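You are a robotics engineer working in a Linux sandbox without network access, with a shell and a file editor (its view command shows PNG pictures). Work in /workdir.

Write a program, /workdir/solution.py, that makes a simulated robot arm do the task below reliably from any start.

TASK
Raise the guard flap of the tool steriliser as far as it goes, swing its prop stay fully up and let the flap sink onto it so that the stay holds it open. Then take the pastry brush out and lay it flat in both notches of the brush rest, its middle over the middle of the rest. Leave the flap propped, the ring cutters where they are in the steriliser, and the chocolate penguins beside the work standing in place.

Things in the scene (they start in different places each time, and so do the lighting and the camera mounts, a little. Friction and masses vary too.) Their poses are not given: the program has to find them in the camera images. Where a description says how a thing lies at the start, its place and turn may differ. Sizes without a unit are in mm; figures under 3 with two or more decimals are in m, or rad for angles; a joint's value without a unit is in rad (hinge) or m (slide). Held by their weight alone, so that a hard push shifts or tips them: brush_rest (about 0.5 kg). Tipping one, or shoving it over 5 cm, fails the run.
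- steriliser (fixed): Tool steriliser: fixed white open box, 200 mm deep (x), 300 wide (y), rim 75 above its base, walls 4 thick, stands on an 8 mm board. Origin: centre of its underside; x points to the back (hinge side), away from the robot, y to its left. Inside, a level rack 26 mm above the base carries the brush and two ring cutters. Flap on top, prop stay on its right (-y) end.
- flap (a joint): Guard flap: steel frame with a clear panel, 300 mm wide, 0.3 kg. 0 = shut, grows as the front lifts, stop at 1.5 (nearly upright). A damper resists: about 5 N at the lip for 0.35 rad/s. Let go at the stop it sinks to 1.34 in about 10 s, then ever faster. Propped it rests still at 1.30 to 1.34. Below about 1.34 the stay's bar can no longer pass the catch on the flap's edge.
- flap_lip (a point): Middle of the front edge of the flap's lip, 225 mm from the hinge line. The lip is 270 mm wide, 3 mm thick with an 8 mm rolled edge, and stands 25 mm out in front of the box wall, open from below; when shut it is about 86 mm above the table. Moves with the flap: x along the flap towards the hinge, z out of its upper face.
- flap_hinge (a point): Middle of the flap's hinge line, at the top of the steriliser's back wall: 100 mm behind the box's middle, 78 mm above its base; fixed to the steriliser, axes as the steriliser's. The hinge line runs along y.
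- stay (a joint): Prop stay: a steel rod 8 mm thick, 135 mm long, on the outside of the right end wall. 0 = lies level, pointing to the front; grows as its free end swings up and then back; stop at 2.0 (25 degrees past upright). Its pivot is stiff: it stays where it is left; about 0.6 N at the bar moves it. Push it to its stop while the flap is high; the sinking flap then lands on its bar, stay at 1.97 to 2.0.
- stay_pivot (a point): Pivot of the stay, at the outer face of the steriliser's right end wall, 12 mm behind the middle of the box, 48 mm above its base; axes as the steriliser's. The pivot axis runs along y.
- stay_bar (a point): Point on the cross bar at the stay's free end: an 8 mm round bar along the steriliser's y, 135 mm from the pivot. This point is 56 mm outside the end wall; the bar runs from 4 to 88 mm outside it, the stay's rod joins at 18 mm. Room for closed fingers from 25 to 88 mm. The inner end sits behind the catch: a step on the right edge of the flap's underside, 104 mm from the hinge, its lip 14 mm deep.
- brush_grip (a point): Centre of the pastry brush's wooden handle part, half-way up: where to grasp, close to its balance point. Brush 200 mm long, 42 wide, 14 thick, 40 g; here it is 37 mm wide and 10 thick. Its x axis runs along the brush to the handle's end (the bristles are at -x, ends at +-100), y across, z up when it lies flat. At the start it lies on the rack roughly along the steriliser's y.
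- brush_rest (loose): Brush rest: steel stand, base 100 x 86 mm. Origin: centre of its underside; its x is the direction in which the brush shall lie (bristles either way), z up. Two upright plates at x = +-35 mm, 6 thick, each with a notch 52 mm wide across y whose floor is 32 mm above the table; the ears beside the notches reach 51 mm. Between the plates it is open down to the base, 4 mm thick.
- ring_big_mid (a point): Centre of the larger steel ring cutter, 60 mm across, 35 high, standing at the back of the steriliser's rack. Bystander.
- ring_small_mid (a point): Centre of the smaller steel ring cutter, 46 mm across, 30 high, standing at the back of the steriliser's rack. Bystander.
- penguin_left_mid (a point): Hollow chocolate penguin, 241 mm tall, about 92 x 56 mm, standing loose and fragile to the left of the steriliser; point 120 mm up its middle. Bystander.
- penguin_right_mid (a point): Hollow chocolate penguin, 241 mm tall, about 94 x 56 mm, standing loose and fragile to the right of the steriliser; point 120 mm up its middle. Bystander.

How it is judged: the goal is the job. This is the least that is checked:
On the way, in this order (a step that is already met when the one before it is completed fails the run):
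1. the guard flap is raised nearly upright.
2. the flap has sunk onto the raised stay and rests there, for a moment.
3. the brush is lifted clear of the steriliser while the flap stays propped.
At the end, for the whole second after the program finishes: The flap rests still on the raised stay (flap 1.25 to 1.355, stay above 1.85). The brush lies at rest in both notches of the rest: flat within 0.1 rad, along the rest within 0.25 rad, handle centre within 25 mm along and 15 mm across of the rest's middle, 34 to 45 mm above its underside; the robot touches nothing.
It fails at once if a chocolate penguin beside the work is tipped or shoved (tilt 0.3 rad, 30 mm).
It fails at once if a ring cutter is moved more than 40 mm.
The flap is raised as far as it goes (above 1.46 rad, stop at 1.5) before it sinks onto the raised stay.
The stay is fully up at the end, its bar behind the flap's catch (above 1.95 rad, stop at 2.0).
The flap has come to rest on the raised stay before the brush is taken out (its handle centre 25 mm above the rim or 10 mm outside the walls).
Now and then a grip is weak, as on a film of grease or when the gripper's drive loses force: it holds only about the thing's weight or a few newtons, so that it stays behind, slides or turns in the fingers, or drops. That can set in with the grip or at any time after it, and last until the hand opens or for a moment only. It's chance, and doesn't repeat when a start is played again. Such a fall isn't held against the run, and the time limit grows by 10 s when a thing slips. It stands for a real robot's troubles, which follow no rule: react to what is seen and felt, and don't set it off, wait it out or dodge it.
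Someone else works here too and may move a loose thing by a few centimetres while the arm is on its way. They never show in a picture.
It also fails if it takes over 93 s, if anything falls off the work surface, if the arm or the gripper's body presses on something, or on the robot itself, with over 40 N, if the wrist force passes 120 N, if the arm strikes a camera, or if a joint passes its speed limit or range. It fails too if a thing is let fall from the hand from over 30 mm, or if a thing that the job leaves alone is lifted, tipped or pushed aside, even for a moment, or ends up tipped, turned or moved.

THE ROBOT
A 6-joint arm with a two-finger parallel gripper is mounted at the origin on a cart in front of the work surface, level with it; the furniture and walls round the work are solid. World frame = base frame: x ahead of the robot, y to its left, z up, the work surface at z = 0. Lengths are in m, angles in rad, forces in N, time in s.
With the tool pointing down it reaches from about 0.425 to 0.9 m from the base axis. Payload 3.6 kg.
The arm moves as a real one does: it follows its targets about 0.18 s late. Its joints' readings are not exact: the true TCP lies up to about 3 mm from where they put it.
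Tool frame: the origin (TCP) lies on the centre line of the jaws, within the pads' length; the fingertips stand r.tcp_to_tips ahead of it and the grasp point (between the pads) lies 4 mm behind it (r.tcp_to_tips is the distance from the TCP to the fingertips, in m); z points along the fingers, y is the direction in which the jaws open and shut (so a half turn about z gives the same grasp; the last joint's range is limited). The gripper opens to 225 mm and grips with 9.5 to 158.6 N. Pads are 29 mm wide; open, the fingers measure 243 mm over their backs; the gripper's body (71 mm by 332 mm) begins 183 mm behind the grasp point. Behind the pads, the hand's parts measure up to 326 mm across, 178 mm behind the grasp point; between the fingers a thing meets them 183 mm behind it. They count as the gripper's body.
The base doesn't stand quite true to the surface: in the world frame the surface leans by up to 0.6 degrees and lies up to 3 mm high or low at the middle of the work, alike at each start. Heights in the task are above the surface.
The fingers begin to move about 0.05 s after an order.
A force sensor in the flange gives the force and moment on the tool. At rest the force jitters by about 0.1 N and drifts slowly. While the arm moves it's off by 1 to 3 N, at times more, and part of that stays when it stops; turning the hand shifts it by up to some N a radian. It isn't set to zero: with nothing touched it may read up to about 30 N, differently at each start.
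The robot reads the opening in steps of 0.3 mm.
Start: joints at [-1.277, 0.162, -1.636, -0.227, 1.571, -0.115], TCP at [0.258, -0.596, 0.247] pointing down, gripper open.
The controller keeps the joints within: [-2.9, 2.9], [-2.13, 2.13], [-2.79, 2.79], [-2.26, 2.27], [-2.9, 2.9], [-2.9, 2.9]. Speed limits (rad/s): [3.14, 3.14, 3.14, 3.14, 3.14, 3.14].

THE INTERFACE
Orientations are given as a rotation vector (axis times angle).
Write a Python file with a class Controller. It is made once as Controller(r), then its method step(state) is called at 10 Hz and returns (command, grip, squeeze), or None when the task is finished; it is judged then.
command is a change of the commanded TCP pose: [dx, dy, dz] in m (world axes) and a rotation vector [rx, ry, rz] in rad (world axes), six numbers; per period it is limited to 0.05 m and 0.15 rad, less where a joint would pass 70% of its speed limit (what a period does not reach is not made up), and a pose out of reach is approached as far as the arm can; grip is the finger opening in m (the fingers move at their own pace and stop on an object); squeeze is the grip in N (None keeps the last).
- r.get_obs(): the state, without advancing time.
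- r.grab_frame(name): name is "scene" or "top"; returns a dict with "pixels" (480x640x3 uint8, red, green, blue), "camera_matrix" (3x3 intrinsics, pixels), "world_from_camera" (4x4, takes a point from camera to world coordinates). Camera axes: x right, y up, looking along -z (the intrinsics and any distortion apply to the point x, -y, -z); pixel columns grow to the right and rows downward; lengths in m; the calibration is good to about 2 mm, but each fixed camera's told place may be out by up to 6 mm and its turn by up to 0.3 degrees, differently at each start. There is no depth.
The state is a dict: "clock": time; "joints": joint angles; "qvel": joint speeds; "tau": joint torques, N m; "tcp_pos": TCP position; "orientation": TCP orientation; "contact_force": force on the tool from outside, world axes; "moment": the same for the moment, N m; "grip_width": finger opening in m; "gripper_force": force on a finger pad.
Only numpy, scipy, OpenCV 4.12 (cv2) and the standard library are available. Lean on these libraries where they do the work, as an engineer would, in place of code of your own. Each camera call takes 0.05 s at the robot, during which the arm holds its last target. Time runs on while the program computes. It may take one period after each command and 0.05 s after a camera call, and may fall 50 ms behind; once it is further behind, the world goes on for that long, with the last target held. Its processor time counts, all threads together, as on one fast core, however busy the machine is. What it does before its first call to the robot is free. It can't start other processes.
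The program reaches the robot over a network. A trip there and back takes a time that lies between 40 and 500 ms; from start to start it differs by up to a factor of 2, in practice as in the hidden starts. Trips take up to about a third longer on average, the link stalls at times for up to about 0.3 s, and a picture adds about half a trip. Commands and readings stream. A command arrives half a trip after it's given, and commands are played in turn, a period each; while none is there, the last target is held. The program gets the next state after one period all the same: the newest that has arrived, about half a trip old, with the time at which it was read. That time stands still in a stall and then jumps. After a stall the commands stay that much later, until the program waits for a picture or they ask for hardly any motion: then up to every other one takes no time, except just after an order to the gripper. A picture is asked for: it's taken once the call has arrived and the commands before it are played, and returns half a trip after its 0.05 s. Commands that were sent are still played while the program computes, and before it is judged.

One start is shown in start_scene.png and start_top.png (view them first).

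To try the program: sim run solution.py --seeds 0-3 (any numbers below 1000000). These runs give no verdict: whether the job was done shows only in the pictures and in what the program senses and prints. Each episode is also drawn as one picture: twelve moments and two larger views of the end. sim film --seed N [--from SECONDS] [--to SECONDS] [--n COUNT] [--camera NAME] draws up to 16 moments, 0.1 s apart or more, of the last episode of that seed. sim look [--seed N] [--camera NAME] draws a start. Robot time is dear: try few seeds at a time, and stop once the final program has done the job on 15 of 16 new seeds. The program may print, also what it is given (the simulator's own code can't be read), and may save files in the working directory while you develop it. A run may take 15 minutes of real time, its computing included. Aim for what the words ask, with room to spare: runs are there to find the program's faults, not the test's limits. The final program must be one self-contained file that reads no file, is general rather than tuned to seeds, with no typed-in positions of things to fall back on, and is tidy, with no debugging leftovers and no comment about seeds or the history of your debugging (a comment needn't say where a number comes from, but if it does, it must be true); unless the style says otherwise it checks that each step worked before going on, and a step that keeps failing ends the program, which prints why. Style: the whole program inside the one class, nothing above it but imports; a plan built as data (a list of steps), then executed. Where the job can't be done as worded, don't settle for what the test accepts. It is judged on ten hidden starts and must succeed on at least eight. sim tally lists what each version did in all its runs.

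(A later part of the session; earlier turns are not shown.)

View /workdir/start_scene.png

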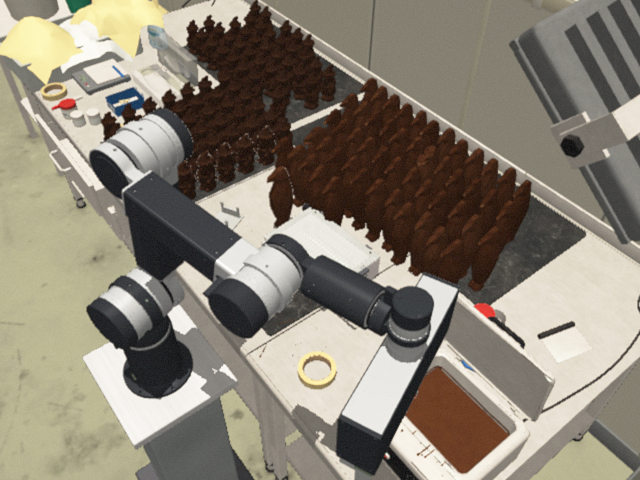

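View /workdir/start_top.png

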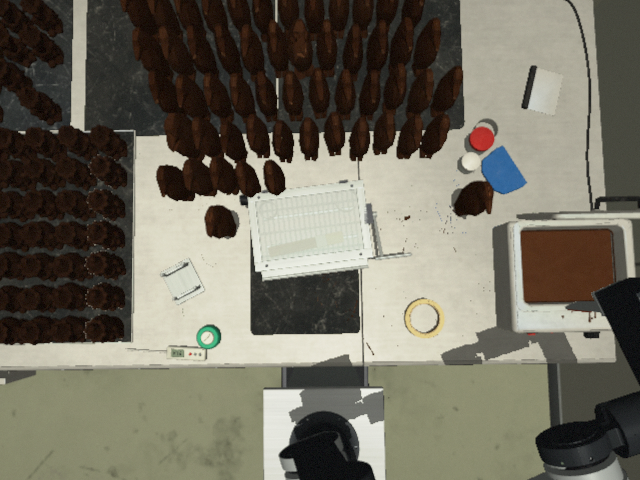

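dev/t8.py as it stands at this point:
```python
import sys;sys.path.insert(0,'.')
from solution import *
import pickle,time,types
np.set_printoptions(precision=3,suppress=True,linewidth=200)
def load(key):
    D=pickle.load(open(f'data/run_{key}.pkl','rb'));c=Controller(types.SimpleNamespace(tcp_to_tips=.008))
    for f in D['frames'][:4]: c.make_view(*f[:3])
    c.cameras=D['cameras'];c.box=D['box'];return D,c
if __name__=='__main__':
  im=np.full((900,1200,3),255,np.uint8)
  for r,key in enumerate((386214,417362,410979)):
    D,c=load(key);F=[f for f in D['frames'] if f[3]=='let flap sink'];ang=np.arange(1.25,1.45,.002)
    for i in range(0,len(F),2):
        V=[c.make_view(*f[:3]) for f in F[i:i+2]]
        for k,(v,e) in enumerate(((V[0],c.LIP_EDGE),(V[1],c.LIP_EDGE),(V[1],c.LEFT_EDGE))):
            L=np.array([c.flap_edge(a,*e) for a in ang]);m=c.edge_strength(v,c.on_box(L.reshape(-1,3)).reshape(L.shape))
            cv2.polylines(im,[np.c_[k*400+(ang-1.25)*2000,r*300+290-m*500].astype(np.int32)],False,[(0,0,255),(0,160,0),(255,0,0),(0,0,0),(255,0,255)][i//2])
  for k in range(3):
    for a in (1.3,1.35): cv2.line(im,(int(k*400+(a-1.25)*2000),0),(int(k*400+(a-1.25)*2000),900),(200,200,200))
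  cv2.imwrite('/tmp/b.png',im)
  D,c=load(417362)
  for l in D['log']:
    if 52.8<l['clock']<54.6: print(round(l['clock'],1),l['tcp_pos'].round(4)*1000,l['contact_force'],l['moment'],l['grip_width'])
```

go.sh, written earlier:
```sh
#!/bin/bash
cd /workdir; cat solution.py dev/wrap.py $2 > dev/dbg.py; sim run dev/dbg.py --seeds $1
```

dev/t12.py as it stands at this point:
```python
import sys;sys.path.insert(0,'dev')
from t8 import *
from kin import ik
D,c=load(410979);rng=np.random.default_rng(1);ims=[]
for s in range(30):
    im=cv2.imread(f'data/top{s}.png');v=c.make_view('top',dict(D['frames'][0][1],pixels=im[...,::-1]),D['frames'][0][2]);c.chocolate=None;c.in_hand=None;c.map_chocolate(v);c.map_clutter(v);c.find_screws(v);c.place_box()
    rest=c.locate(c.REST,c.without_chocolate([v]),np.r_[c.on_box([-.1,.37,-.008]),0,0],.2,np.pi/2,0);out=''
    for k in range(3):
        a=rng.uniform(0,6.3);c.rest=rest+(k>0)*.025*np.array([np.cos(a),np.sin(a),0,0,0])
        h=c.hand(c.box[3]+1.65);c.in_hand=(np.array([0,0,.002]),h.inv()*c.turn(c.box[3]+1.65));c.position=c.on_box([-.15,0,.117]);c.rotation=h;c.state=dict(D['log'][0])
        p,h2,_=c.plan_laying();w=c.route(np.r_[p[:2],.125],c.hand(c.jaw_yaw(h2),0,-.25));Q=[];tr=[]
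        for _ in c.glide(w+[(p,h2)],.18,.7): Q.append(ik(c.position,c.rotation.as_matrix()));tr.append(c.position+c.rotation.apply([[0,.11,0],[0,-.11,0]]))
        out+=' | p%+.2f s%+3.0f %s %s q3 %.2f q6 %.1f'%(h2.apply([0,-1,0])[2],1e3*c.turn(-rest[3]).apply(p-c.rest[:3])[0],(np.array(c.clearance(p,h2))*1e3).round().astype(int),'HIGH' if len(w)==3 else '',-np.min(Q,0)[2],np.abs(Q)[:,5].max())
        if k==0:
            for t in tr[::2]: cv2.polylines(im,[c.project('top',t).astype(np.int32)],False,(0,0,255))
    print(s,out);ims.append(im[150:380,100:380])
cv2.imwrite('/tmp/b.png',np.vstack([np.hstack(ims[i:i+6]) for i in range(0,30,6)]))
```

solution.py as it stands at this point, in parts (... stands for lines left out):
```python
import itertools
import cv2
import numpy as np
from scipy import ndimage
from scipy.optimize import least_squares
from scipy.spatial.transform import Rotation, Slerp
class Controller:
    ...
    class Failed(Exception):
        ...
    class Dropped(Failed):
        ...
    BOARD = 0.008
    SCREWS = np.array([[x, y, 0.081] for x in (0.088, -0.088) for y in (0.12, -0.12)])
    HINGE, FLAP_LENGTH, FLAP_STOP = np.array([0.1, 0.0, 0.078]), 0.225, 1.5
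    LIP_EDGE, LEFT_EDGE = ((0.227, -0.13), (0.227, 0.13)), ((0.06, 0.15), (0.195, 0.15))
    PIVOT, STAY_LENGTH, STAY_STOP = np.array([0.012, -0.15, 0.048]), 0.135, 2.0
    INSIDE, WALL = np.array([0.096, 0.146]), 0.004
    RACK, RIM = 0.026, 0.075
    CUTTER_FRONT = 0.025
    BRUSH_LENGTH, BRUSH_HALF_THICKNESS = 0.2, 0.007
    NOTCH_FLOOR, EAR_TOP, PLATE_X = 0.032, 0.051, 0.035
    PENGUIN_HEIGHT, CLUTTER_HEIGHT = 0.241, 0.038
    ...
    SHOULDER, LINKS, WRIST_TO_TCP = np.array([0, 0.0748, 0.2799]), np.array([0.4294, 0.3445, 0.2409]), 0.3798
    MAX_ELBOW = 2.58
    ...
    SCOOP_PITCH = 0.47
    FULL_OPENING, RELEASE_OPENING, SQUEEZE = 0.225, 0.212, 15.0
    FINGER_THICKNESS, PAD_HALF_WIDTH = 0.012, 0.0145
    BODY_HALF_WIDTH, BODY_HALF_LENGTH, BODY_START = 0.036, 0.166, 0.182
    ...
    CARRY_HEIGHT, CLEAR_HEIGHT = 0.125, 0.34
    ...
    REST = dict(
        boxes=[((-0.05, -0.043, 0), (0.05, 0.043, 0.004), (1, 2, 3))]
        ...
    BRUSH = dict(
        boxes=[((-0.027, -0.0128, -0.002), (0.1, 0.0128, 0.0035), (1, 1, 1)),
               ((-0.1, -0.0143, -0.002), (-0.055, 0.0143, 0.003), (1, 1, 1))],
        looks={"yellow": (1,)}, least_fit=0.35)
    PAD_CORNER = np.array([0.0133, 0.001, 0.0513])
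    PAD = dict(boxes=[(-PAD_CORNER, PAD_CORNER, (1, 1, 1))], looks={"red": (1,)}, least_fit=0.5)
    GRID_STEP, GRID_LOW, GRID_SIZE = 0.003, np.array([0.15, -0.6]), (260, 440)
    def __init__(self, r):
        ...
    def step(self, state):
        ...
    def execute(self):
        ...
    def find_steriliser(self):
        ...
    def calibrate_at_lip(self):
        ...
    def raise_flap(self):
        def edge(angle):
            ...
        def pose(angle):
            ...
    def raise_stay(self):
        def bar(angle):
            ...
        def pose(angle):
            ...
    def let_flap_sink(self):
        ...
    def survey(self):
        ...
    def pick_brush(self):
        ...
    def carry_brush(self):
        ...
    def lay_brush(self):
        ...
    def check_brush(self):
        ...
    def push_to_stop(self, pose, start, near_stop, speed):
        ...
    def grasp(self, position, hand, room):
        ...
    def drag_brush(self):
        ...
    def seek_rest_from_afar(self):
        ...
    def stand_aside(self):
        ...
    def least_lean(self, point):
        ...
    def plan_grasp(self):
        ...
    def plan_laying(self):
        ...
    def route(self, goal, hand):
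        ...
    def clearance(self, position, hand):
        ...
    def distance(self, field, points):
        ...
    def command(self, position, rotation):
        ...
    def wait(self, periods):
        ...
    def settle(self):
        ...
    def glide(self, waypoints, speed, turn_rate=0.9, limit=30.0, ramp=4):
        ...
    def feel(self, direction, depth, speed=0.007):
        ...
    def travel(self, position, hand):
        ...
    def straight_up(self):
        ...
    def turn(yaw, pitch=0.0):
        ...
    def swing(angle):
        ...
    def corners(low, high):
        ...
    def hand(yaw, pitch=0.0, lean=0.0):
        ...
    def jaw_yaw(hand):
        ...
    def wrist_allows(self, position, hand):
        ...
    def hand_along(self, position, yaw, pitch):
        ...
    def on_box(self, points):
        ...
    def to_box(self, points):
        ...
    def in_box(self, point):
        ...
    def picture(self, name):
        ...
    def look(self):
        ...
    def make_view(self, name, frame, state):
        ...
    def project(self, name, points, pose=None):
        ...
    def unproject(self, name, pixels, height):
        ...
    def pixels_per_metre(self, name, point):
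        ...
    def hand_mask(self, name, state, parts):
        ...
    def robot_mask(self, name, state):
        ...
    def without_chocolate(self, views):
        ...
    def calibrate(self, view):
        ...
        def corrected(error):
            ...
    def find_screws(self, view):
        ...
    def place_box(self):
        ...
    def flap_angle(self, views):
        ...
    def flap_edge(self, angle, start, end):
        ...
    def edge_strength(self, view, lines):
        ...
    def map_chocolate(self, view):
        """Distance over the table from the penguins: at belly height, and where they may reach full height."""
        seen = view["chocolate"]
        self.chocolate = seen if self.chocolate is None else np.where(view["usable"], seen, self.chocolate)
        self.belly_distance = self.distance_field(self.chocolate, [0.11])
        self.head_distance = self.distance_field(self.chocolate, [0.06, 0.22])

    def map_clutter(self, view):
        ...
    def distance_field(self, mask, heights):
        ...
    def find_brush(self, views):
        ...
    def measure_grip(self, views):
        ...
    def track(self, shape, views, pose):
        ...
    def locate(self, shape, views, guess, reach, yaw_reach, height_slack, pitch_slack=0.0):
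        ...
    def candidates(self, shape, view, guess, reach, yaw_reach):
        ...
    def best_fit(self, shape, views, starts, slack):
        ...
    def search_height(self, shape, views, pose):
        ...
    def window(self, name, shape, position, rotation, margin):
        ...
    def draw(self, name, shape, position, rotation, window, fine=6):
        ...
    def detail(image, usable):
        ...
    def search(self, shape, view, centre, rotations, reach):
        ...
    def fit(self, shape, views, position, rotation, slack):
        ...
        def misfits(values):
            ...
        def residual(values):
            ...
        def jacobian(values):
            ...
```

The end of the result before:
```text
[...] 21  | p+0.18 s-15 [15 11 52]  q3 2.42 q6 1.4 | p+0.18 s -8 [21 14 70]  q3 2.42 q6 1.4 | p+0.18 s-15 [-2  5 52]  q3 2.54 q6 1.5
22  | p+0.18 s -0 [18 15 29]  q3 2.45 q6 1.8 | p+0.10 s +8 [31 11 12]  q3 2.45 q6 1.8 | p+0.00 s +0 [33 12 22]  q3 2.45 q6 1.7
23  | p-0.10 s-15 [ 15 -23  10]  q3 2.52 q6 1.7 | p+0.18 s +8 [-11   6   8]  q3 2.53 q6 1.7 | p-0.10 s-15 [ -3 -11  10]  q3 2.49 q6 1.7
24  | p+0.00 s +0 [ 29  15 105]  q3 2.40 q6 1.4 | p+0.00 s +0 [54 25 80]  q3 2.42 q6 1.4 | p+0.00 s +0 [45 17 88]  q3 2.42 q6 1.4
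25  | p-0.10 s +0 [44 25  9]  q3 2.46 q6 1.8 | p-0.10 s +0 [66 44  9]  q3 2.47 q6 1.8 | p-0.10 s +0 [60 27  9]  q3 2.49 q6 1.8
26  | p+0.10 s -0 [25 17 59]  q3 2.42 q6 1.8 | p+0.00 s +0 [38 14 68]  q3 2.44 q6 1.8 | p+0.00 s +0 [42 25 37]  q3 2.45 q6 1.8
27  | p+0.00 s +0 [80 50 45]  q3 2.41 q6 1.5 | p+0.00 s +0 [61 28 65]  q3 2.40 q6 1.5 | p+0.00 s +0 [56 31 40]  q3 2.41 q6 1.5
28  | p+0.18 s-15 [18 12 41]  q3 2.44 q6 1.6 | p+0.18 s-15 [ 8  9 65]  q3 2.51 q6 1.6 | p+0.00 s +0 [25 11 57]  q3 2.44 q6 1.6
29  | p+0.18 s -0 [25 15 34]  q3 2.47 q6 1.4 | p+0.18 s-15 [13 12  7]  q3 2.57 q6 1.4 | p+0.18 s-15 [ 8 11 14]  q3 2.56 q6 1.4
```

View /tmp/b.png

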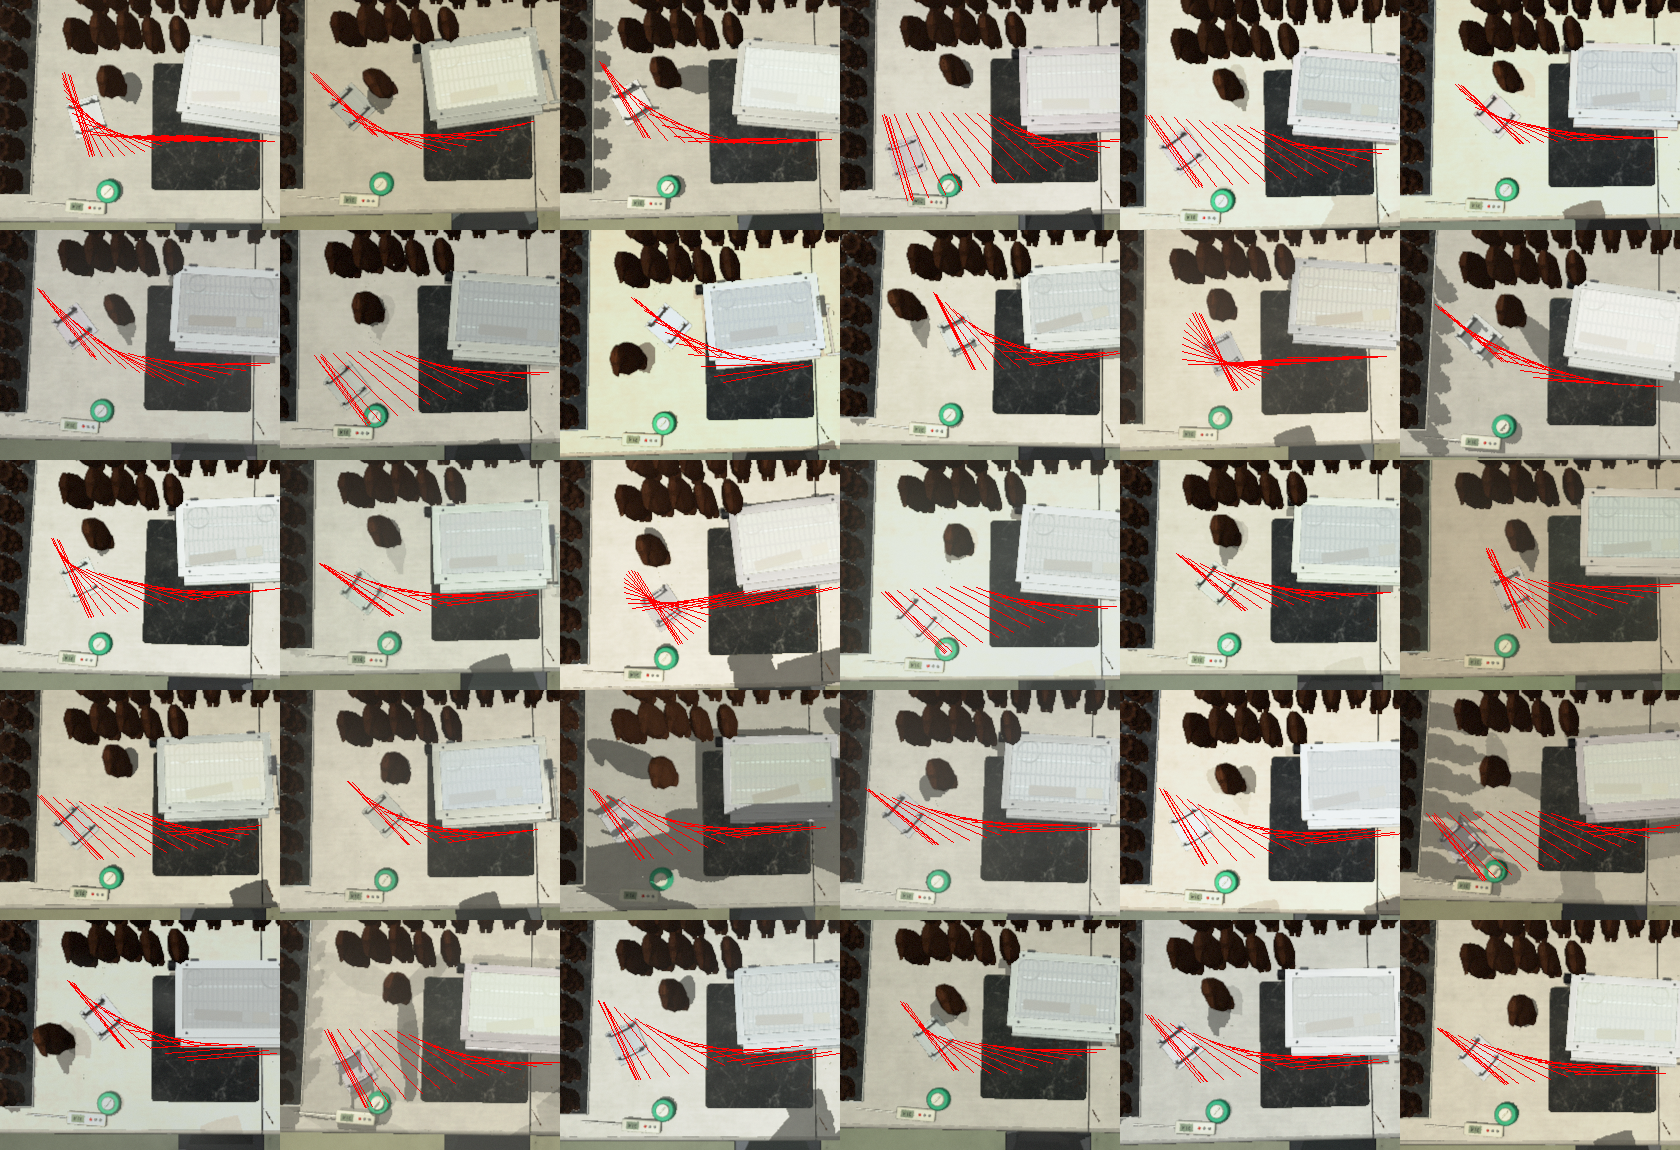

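```bash
cd /workdir; cat > dev/t13.py <<'E'
import sys;sys.path.insert(0,'dev')
from t8 import *
D,c=load(417362);F0=D['frames'][0];F=[f for f in D['frames'] if f[3]=='survey'][1];ims=[]
for f,ctr in((F0,[.5,.52,.05]),(F,[.5,.52,.08])):
    u=c.project(f[0],ctr).round().astype(int)-[60,60];Z=7
    im=cv2.resize((255*(f[1]['pixels'][u[1]:u[1]+120,u[0]:u[0]+120,::-1]/255.)**.55).astype(np.uint8),None,fx=Z,fy=Z,interpolation=cv2.INTER_CUBIC)
    for z,col in((0,(0,255,0)),(.1,(255,255,0)),(.15,(0,255,255)),(.2,(0,0,255))):
        cv2.polylines(im,[((c.project(f[0],[[.3,.55,z],[.8,.55,z]])-u+.5)*Z).astype(np.int32)],False,col)
    ims.append(im)
cv2.imwrite('/tmp/a.png',np.hstack(ims))
E
python3 dev/t13.py
```

View /tmp/a.png

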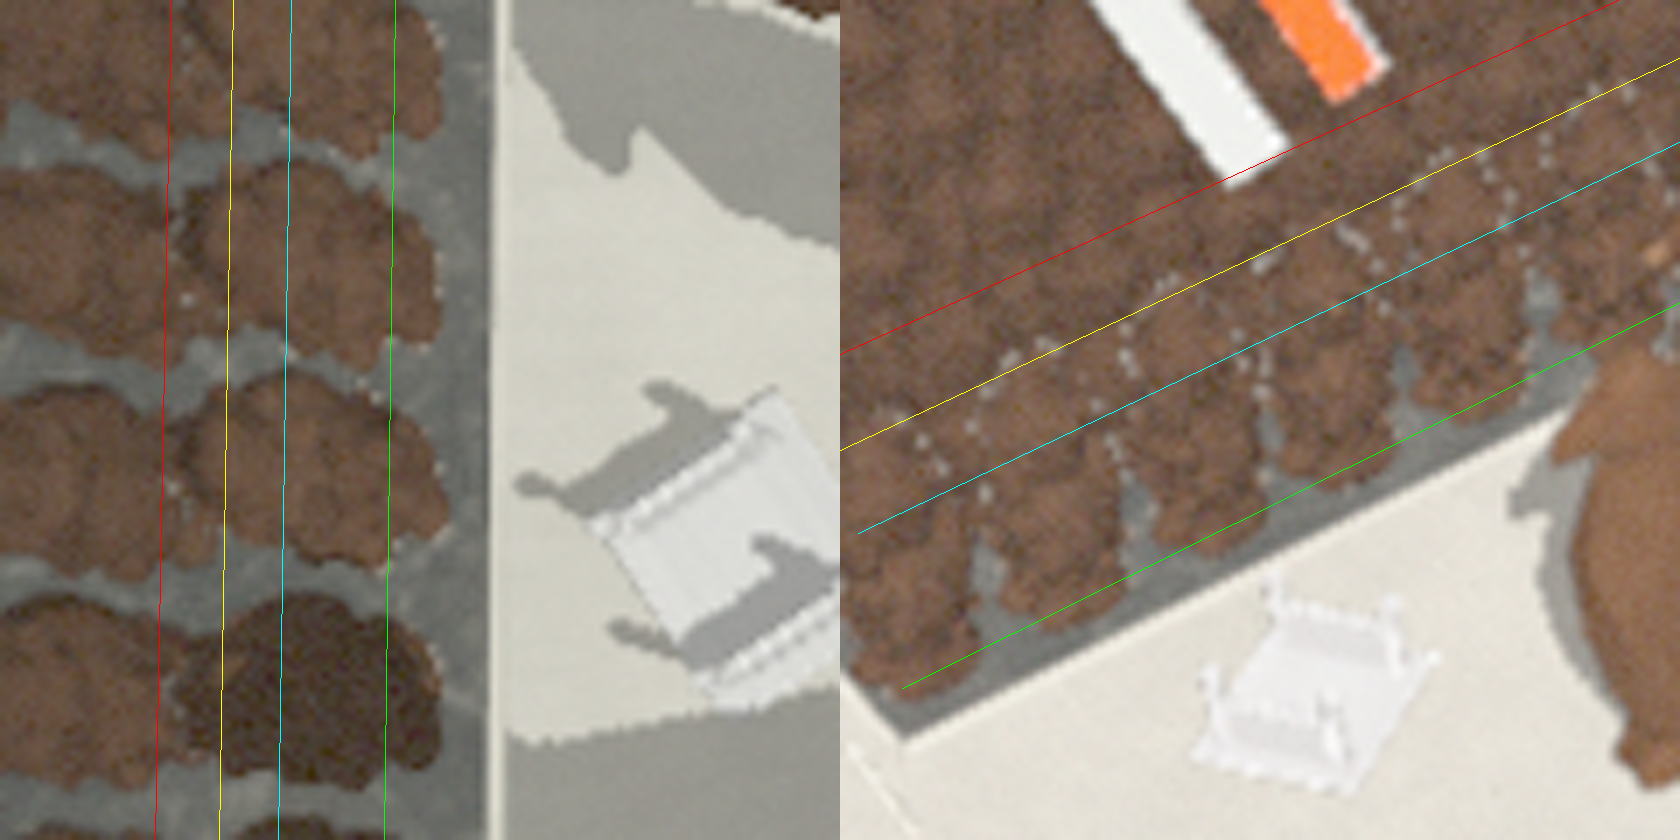

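```bash
cd /workdir; python3 - <<'E'
s=open('solution.py').read()
def rep(a,b):
    global s
    assert s.count(a)==1,(s.count(a),a)
    s=s.replace(a,b)
rep('''        self.head_distance = self.distance_field(self.chocolate, [0.06, 0.22])
''','''        # The packed figures on the tray at the left of the picture are lower than the gripper's body.
        packed = cv2.morphologyEx(self.chocolate, cv2.MORPH_CLOSE, np.ones((13, 13)))
        crowds = cv2.connectedComponents(cv2.morphologyEx(packed, cv2.MORPH_OPEN, np.ones((55, 55))))[1]
        tray = cv2.dilate(np.uint8(np.isin(crowds, crowds[:, 0]) & (crowds > 0)), np.ones((19, 19)))
        self.head_distance = self.distance_field(self.chocolate & (1 - tray), [0.06, 0.22])
''')
open('solution.py','w').write(s)
s=open('dev/t12.py').read()
rep("    print(s,out);","    g=c.unproject('top',np.argwhere(np.ones((480,640)))[:,::-1],.11);im[c.distance(c.head_distance,g).reshape(480,640)<0,1]=200\n    print(s,out);")
open('dev/t12.py','w').write(s)
E
OMP_NUM_THREADS=1 python3 dev/t12.py | cut -c1-140; dev/go.sh 23,25,15,14
```

View /tmp/b.png

```text
0  | p+0.00 s +0 [47 17 59]  q3 2.41 q6 1.9 | p+0.18 s -0 [29 15 82]  q3 2.41 q6 1.9 | p+0.00 s +0 [42 31 79]  q3 2.41 q6 1.9
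1  | p+0.00 s +0 [23 51 82]  q3 2.42 q6 1.4 | p+0.18 s-15 [11 74 67]  q3 2.37 q6 1.5 | p+0.00 s-15 [16 75 49]  q3 2.37 q6 1.5
2  | p+0.00 s +0 [17 56 96]  q3 2.42 q6 1.7 | p+0.18 s -0 [16 78 87]  q3 2.41 q6 1.7 | p+0.00 s +0 [27 60 71]  q3 2.41 q6 1.7
3  | p+0.00 s +0 [ 16 129  22]  q3 2.50 q6 2.1 | p+0.10 s -0 [ 42 128   8]  q3 2.48 q6 2.0 | p+0.00 s +0 [ 23 148  20]  q3 2.50 q6 2.1
4  | p+0.10 s -0 [ 16 129  22]  q3 2.54 q6 1.8 | p+0.00 s +0 [ 31 105  12]  q3 2.50 q6 1.7 | p+0.00 s +0 [ -4 152  33]  q3 2.54 q6 1.8
5  | p+0.00 s +0 [60 44 81]  q3 2.43 q6 1.3 | p+0.00 s +0 [47 45 93]  q3 2.42 q6 1.3 | p+0.00 s +0 [42 69 57]  q3 2.44 q6 1.4
6  | p+0.00 s +0 [15 64 96]  q3 2.44 q6 1.5 | p+0.18 s-15 [16 85 88]  q3 2.40 q6 1.5 | p+0.00 s +0 [40 44 93]  q3 2.40 q6 1.5
7  | p-0.10 s +0 [ 20 121   9]  q3 2.47 q6 1.7 | p-0.10 s +0 [ 27 138   9]  q3 2.49 q6 1.7 | p-0.10 s +0 [ 28 103   9]  q3 2.48 q6 1.7
8  | p+0.18 s-15 [14  9  9]  q3 2.43 q6 1.2 | p+0.18 s+15 [-2 14  5]  q3 2.43 q6 1.1 | p+0.18 s -0 [30 15 15]  q3 2.43 q6 1.2
9  | p+0.18 s -0 [25  8 86]  q3 2.38 q6 1.6 | p+0.18 s -0 [13  4 94]  q3 2.36 q6 1.6 | p+0.18 s-15 [ 19  12 101]  q3 2.37 q6 1.5
10  | p+0.00 s +0 [22 11 41]  q3 2.36 q6 1.7 | p+0.10 s -0 [32 16 52]  q3 2.36 q6 1.7 | p+0.00 s+15 [13  6 45]  q3 2.36 q6 1.7
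11  | p+0.00 s +0 [ 15  47 120]  q3 2.47 q6 1.3 | p+0.00 s +0 [ 30  51 103]  q3 2.50 q6 1.3 | p+0.00 s +0 [ 20  23 126]  q3 2.49 q6 1.3
12  | p+0.00 s +0 [57 49 29]  q3 2.41 q6 1.8 | p+0.10 s -0 [64 64  8]  q3 2.42 q6 1.8 | p+0.00 s +0 [51 68 10]  q3 2.42 q6 1.8
13  | p+0.00 s +0 [ 21 100  26]  q3 2.42 q6 1.3 | p+0.00 s +0 [ 34 101  17]  q3 2.48 q6 1.3 | p+0.00 s +0 [45 76 45]  q3 2.45 q6 1.3
14  | p+0.00 s +0 [22 21 16]  q3 2.41 q6 1.6 | p-0.10 s +0 [45 41  9]  q3 2.45 q6 1.7 | p+0.18 s-15 [ 9  9 40]  q3 2.64 q6 1.6
15  | p-0.10 s -8 [ 18 163   9]  q3 2.47 q6 1.5 | p-0.10 s +0 [ 16 180   9]  q3 2.56 q6 1.6 | p-0.10 s +0 [ 33 146   9]  q3 2.50 q6 1.5
16  | p+0.00 s +0 [50 61 53]  q3 2.43 q6 1.3 | p+0.00 s +0 [70 38 74]  q3 2.41 q6 1.2 | p+0.00 s +0 [75 54 58]  q3 2.44 q6 1.3
17  | p+0.00 s +0 [43 36 24]  q3 2.42 q6 1.7 | p+0.00 s +0 [64 37 18]  q3 2.42 q6 1.7 | p+0.00 s +0 [17 12 48]  q3 2.36 q6 1.7
18  | p+0.18 s -8 [ 12 138  15]  q3 2.52 q6 1.5 | p+0.18 s-15 [ 10 132  32]  q3 2.50 q6 1.5 | p+0.00 s +0 [ 15 113  25]  q3 2.42 q6 1.5
19  | p+0.00 s +0 [78 43 55]  q3 2.46 q6 1.4 | p+0.00 s +0 [57 19 37]  q3 2.45 q6 1.3 | p+0.00 s +0 [88 66 47]  q3 2.48 q6 1.4
20  | p+0.18 s-15 [ 17 117  29]  q3 2.43 q6 1.7 | p+0.18 s-15 [ 14 102  50]  q3 2.43 q6 1.7 | p+0.00 s +0 [ 22 108  18]  q3 2.43 q6 1.7
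21  | p+0.18 s-15 [15 89 52]  q3 2.42 q6 1.4 | p+0.10 s -8 [17 65 69]  q3 2.42 q6 1.4 | p+0.18 s-15 [ -2 109  52]  q3 2.54 q6 1.5
22  | p+0.00 s -8 [ 17 103  18]  q3 2.45 q6 1.8 | p-0.10 s +0 [26 94 10]  q3 2.46 q6 1.8 | p+0.00 s +0 [33 78 22]  q3 2.45 q6 1.7
23  | p-0.10 s-15 [ 15 143  10]  q3 2.52 q6 1.7 | p-0.10 s-15 [ -7 148  10]  q3 2.50 q6 1.7 | p-0.10 s +0 [ -3 161   9]  q3 2.52 q6 1.7
24  | p+0.00 s +0 [ 29  15 105]  q3 2.40 q6 1.4 | p+0.00 s +0 [54 25 80]  q3 2.42 q6 1.4 | p+0.00 s +0 [45 17 88]  q3 2.42 q6 1.4
25  | p-0.10 s +0 [ 44 117   9]  q3 2.46 q6 1.8 | p-0.10 s +0 [ 66 114   9]  q3 2.47 q6 1.8 | p-0.10 s +0 [60 92  9]  q3 2.49 q6 1.8
26  | p+0.00 s +0 [25 72 58]  q3 2.42 q6 1.8 | p+0.00 s +0 [38 50 68]  q3 2.44 q6 1.8 | p+0.00 s +0 [42 58 37]  q3 2.45 q6 1.8
27  | p+0.00 s +0 [80 50 45]  q3 2.41 q6 1.5 | p+0.00 s +0 [61 28 65]  q3 2.40 q6 1.5 | p+0.00 s +0 [56 65 40]  q3 2.41 q6 1.5
28  | p+0.10 s-15 [ 14 108  39]  q3 2.44 q6 1.6 | p+0.00 s +8 [  7 100  85]  q3 2.44 q6 1.6 | p+0.00 s +0 [25 83 57]  q3 2.44 q6 1.6
29  | p+0.00 s +0 [ 21 105  32]  q3 2.47 q6 1.4 | p+0.18 s-15 [ 13 130   7]  q3 2.57 q6 1.4 | p+0.18 s-15 [  8 128  14]  q3 2.56 q6 1.4
seed 23: ran (59.87 s, 2.36 s of it while the program computed)
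  peaks (forces smoothed over 0.04 s; joint_speed as a share of its limit): {'wrist_N': 30.54, 'joint_speed': 0.46}; upsets: ['brush_rest was moved 27 mm at 42.5 s']
  printed:
      0.0 == find steriliser
      0.1 == calibrate
      3.4 == raise flap
     12.3   feel (array([ 0.6389, -0.1555,  0.2923]), 'after 11.2 mm')
     12.7 == raise stay
     19.9   feel (array([ 0.6328, -0.2643,  0.1693]), 'after 10.8 mm')
     20.3 == let flap sink
     24.5   flap 1.340
     26.1   flap 1.340
     26.1 == survey
     26.4   fit brush [ 0.5196 -0.0578  0.0377] d [ 0.0016 -0.0007 -0.0023 -0.0127 -0.0102] q 0.77
     26.4   fit brush [0.5173 0.0152 0.0388] d [ 0.0012 -0.0001 -0.0012  0.0072 -0.0055] q 0.51
     26.4   fit rest [ 0.3642  0.3973 -0.001 ] d [-0.0003 -0.0001 -0.001   0.0121  0.    ] q 0.40
     26.4 == pick brush
     30.8   fit brush [ 0.5196 -0.0575  0.0368] d [-0.      0.0003 -0.0009  0.      0.    ] q 0.74
     30.8   fit brush [ 0.5189 -0.0556  0.0368] d [-0.0007  0.0019  0.     -0.0006  0.    ] q 0.70
     30.8   fit brush [ 0.4693 -0.0183  0.0368] d [-0.0009  0.0001  0.     -0.0165  0.    ] q 0.02
     30.8   grasp [ 0.5196 -0.0583  0.0387] open 0.2239 room 0.0114
     36.6   feel (array([ 0.5199, -0.0586,  0.0408]), 'after 15.2 mm')
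     39.8 == carry brush
     44.3   fit brush [0.3531 0.3865 0.1234] d [-0.0008  0.0001  0.0008 -0.0116  0.    ] q 0.63
     44.3   fit rest [ 0.3651  0.3969 -0.001 ] d [ 0.0009 -0.0005  0.     -0.0084  0.    ] q 0.06
     44.3   fit rest [ 0.3849  0.4144 -0.001 ] d [-0.0005 -0.0004  0.      0.0111  0.    ] q 0.42
     44.3   fit rest [ 0.3837  0.4144 -0.001 ] d [ 0.0022 -0.0004  0.      0.009   0.    ] q 0.43
     47.1   fit brush [0.3741 0.4036 0.1248] d [0.0004 0.0003 0.0011 0.001  0.    ] q 0.69
     47.1   fit rest [ 0.384   0.4145 -0.001 ] d [0.0004 0.     0.     0.0003 0.    ] q 0.44
     47.1 == lay brush
     47.1   lay at [0.3728 0.4043 0.044 ] pitch -0.10 clear [-0.008   0.1378  0.0077] in hand [-0.     0.     0.001] w 0.19944
     53.2   feel (array([0.3734, 0.4044, 0.0455]), 'after 23.4 mm')
     55.0 == check brush
     57.9   fit brush [0.3733 0.4053 0.0379] d [-0.     -0.0013  0.0019  0.0063 -0.0258] q 0.69
     57.9   fit brush [0.4247 0.4534 0.0411] d [-0.0002  0.0003  0.0011  0.0317  0.0533] q 0.51
     57.9   in rest frame [-0.0139  0.0004  0.0389] yaw 0.015 pitch 0.000
    57.9 s: the flap is propped and the brush lies in the rest.
    key 394222 box [ 0.5586 -0.0643  0.008   0.0948]
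seed 25: ran (57.13 s, 2.36 s of it while the program computed)
  peaks (forces smoothed over 0.04 s; joint_speed as a share of its limit): {'wrist_N': 30.54, 'joint_speed': 0.47}
  printed:
      0.0 == find steriliser
      0.1 == calibrate
      3.4 == raise flap
     12.0   feel (array([ 0.6203, -0.1699,  0.2923]), 'after 12.4 mm')
     12.4 == raise stay
     19.2   feel (array([ 0.5994, -0.2771,  0.1694]), 'after 10.8 mm')
     19.6 == let flap sink
     23.7   flap 1.336
     25.3   flap 1.336
     25.3 == survey
     25.7   fit brush [ 0.506  -0.084   0.0324] d [ 0.0011  0.0007 -0.0036 -0.0168 -0.0117] q 0.80
     25.7   fit brush [ 0.4975 -0.012   0.0309] d [-0.0009  0.0005 -0.0011 -0.0154  0.0134] q 0.54
     25.7   fit rest [ 0.3779  0.3676 -0.0008] d [-0.      0.0005 -0.0008 -0.0047  0.    ] q 0.55
     25.7 == pick brush
     30.0   fit brush [ 0.5061 -0.0839  0.0316] d [ 0.0001  0.0002 -0.0008  0.      0.    ] q 0.79
     30.0   fit brush [ 0.5057 -0.0827  0.0316] d [-0.0004  0.0011  0.     -0.0022  0.    ] q 0.84
     30.0   fit brush [ 0.47   -0.0281  0.0316] d [-0.0001 -0.0001  0.      0.0058  0.    ] q 0.07
     30.0   grasp [ 0.5057 -0.0822  0.0334] open 0.2215 room 0.0090
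     35.8   feel (array([ 0.506 , -0.0825,  0.0408]), 'after 15.2 mm')
     39.0 == carry brush
     43.6   fit brush [0.3786 0.3665 0.1232] d [ 0.0001 -0.0002  0.0006 -0.0025  0.    ] q 0.78
     43.6   fit rest [ 0.3774  0.3685 -0.0008] d [-0.0005  0.0009  0.     -0.0024  0.    ] q 0.55
     43.6 == lay brush
     43.6   lay at [0.3779 0.3682 0.0441] pitch -0.10 clear [0.0456 0.115  0.0081] in hand [0.0005 0.0001 0.0025] w 0.19944
     50.1   feel (array([0.3785, 0.3682, 0.0443]), 'after 24.8 mm')
     51.9 == check brush
     54.9   fit brush [0.3783 0.3684 0.0381] d [ 0.0004  0.0013 -0.0019 -0.0012 -0.0358] q 0.73
     54.9   fit brush [0.4412 0.4046 0.039 ] d [ 0.0009  0.0015 -0.005   0.0052  0.0089] q 0.55
     54.9   in rest frame [0.0008 0.0005 0.0389] yaw 0.007 pitch 0.000
    54.9 s: the flap is propped and the brush lies in the rest.
    key 392756 box [ 0.5526 -0.0703  0.008  -0.0357]
seed 15: ran (57.07 s, 2.39 s of it while the program computed)
  peaks (forces smoothed over 0.04 s; joint_speed as a share of its limit): {'wrist_N': 30.87, 'joint_speed': 0.46}
  printed:
      0.0 == find steriliser
      0.1 == calibrate
      3.7 == raise flap
     12.2   feel (array([ 0.6104, -0.1479,  0.2923]), 'after 11.1 mm')
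     12.6 == raise stay
     19.4   feel (array([ 0.5843, -0.2539,  0.1694]), 'after 10.3 mm')
     19.8 == let flap sink
     23.8   flap 1.340
     25.4   flap 1.340
     25.4 == survey
     25.8   fit brush [ 0.5038 -0.0565  0.034 ] d [-0.0006 -0.0007  0.002  -0.0085 -0.0157] q 0.84
     25.8   fit brush [0.5084 0.0158 0.0343] d [ 0.0011  0.0007 -0.0017  0.0034  0.0172] q 0.56
     25.8   fit rest [ 0.3712  0.3807 -0.0009] d [ 0.0009 -0.0004 -0.0009 -0.0085  0.    ] q 0.55
     25.8 == pick brush
     30.1   fit brush [ 0.5037 -0.0566  0.0331] d [-0.     -0.0001 -0.0008  0.      0.    ] q 0.82
     30.1   fit brush [ 0.5038 -0.0551  0.0331] d [ 0.0001  0.0015  0.     -0.0021  0.    ] q 0.72
     30.1   fit brush [ 0.4533 -0.0044  0.0331] d [-0.0009 -0.0007  0.     -0.0087  0.    ] q 0.00
     30.1   grasp [ 0.5039 -0.0549  0.035 ] open 0.2218 room 0.0093
     36.0   feel (array([ 0.5042, -0.0552,  0.0408]), 'after 15.2 mm')
     39.2 == carry brush
     43.6   fit brush [0.3672 0.3745 0.1241] d [ 0.0008  0.0003  0.0006 -0.0024  0.    ] q 0.74
     43.6   fit rest [ 0.3716  0.3803 -0.0009] d [ 0.0004 -0.0003  0.     -0.0027  0.    ] q 0.55
     43.6 == lay brush
     43.6   lay at [0.3647 0.3751 0.0442] pitch -0.10 clear [0.0205 0.1643 0.0082] in hand [ 0.001  -0.0008  0.0017] w 0.19944
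     50.1   feel (array([0.3649, 0.3749, 0.0441]), 'after 25.1 mm')
     51.9 == check brush
     54.8   fit brush [0.3662 0.3753 0.0369] d [ 0.0001  0.0005 -0.0031 -0.0065 -0.0316] q 0.67
     54.8   fit brush [0.4154 0.4274 0.0364] d [-0.0002  0.0003  0.0004 -0.0015  0.0177] q 0.54
     54.8   in rest frame [-0.0073  0.      0.0377] yaw 0.002 pitch 0.000
    54.8 s: the flap is propped and the brush lies in the rest.
    key 390884 box [ 0.5484 -0.0455  0.008  -0.0912]
seed 14: ran (57.9 s, 2.27 s of it while the program computed)
  peaks (forces smoothed over 0.04 s; joint_speed as a share of its limit): {'wrist_N': 30.61, 'joint_speed': 0.47}
  printed:
      0.0 == find steriliser
      0.1 == calibrate
      3.5 == raise flap
     12.1   feel (array([ 0.6662, -0.1227,  0.2924]), 'after 11.1 mm')
     12.5 == raise stay
     19.2   feel (array([ 0.6609, -0.2316,  0.1695]), 'after 10.0 mm')
     19.6 == let flap sink
     23.6   flap 1.340
     25.1   flap 1.340
     25.1 == survey
     25.6   fit brush [ 0.5464 -0.0364  0.0393] d [-0.0003 -0.0005 -0.0007  0.0015  0.0011] q 0.85
     25.6   fit brush [0.5296 0.0335 0.0392] d [-0.0003  0.0006 -0.0008  0.0009 -0.0005] q 0.56
     25.6   fit rest [ 0.4226  0.3081 -0.0007] d [ 0.      0.0005 -0.0007 -0.0043  0.    ] q 0.42
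     25.6 == pick brush
     29.8   fit brush [ 0.5466 -0.0362  0.0358] d [ 0.0002  0.0002 -0.0035  0.      0.    ] q 0.85
     29.8   fit brush [ 0.5463 -0.0354  0.0358] d [-0.0003  0.0008  0.     -0.0003  0.    ] q 0.75
     29.8   fit brush [0.4968 0.0097 0.0358] d [-0.0007 -0.0002  0.      0.0072  0.    ] q 0.00
     29.8   grasp [ 0.5464 -0.0364  0.0403] open 0.2250 room 0.0183
     35.6   feel (array([ 0.5467, -0.0367,  0.0409]), 'after 15.1 mm')
     38.8 == carry brush
     44.3   fit brush [0.4235 0.3075 0.1237] d [ 0.0006  0.0002  0.0002 -0.0053  0.    ] q 0.84
     44.3   fit rest [ 0.4209  0.309  -0.0007] d [-0.0017  0.0009  0.      0.017   0.    ] q 0.34
     44.3 == lay brush
     44.3   lay at [0.4219 0.3079 0.0403] pitch 0.00 clear [0.0241 0.0213 0.025 ] in hand [ 0.0003 -0.0007  0.0019] w 0.19944
     50.7   feel (array([0.422 , 0.3077, 0.04  ]), 'after 25.2 mm')
     52.5 == check brush
     55.5   fit brush [0.4234 0.3084 0.0361] d [ 0.0007 -0.0002  0.0001 -0.0066 -0.0195] q 0.85
     55.5   fit brush [0.4858 0.3487 0.0355] d [-0.0006  0.0005 -0.0005 -0.0031  0.0084] q 0.53
     55.5   in rest frame [ 0.0009 -0.0001  0.0368] yaw 0.002 pitch 0.000
    55.5 s: the flap is propped and the brush lies in the rest.
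    key 387120 box [ 0.5864 -0.0344  0.008   0.1007]
seed 14 drawn, picture: /workdir/pics/film_15_14.png
seed 15 drawn, picture: /workdir/pics/film_15_15.png
seed 23 drawn, picture: /workdir/pics/film_15_23.png
seed 25 drawn, picture: /workdir/pics/film_15_25.png
4 run
```

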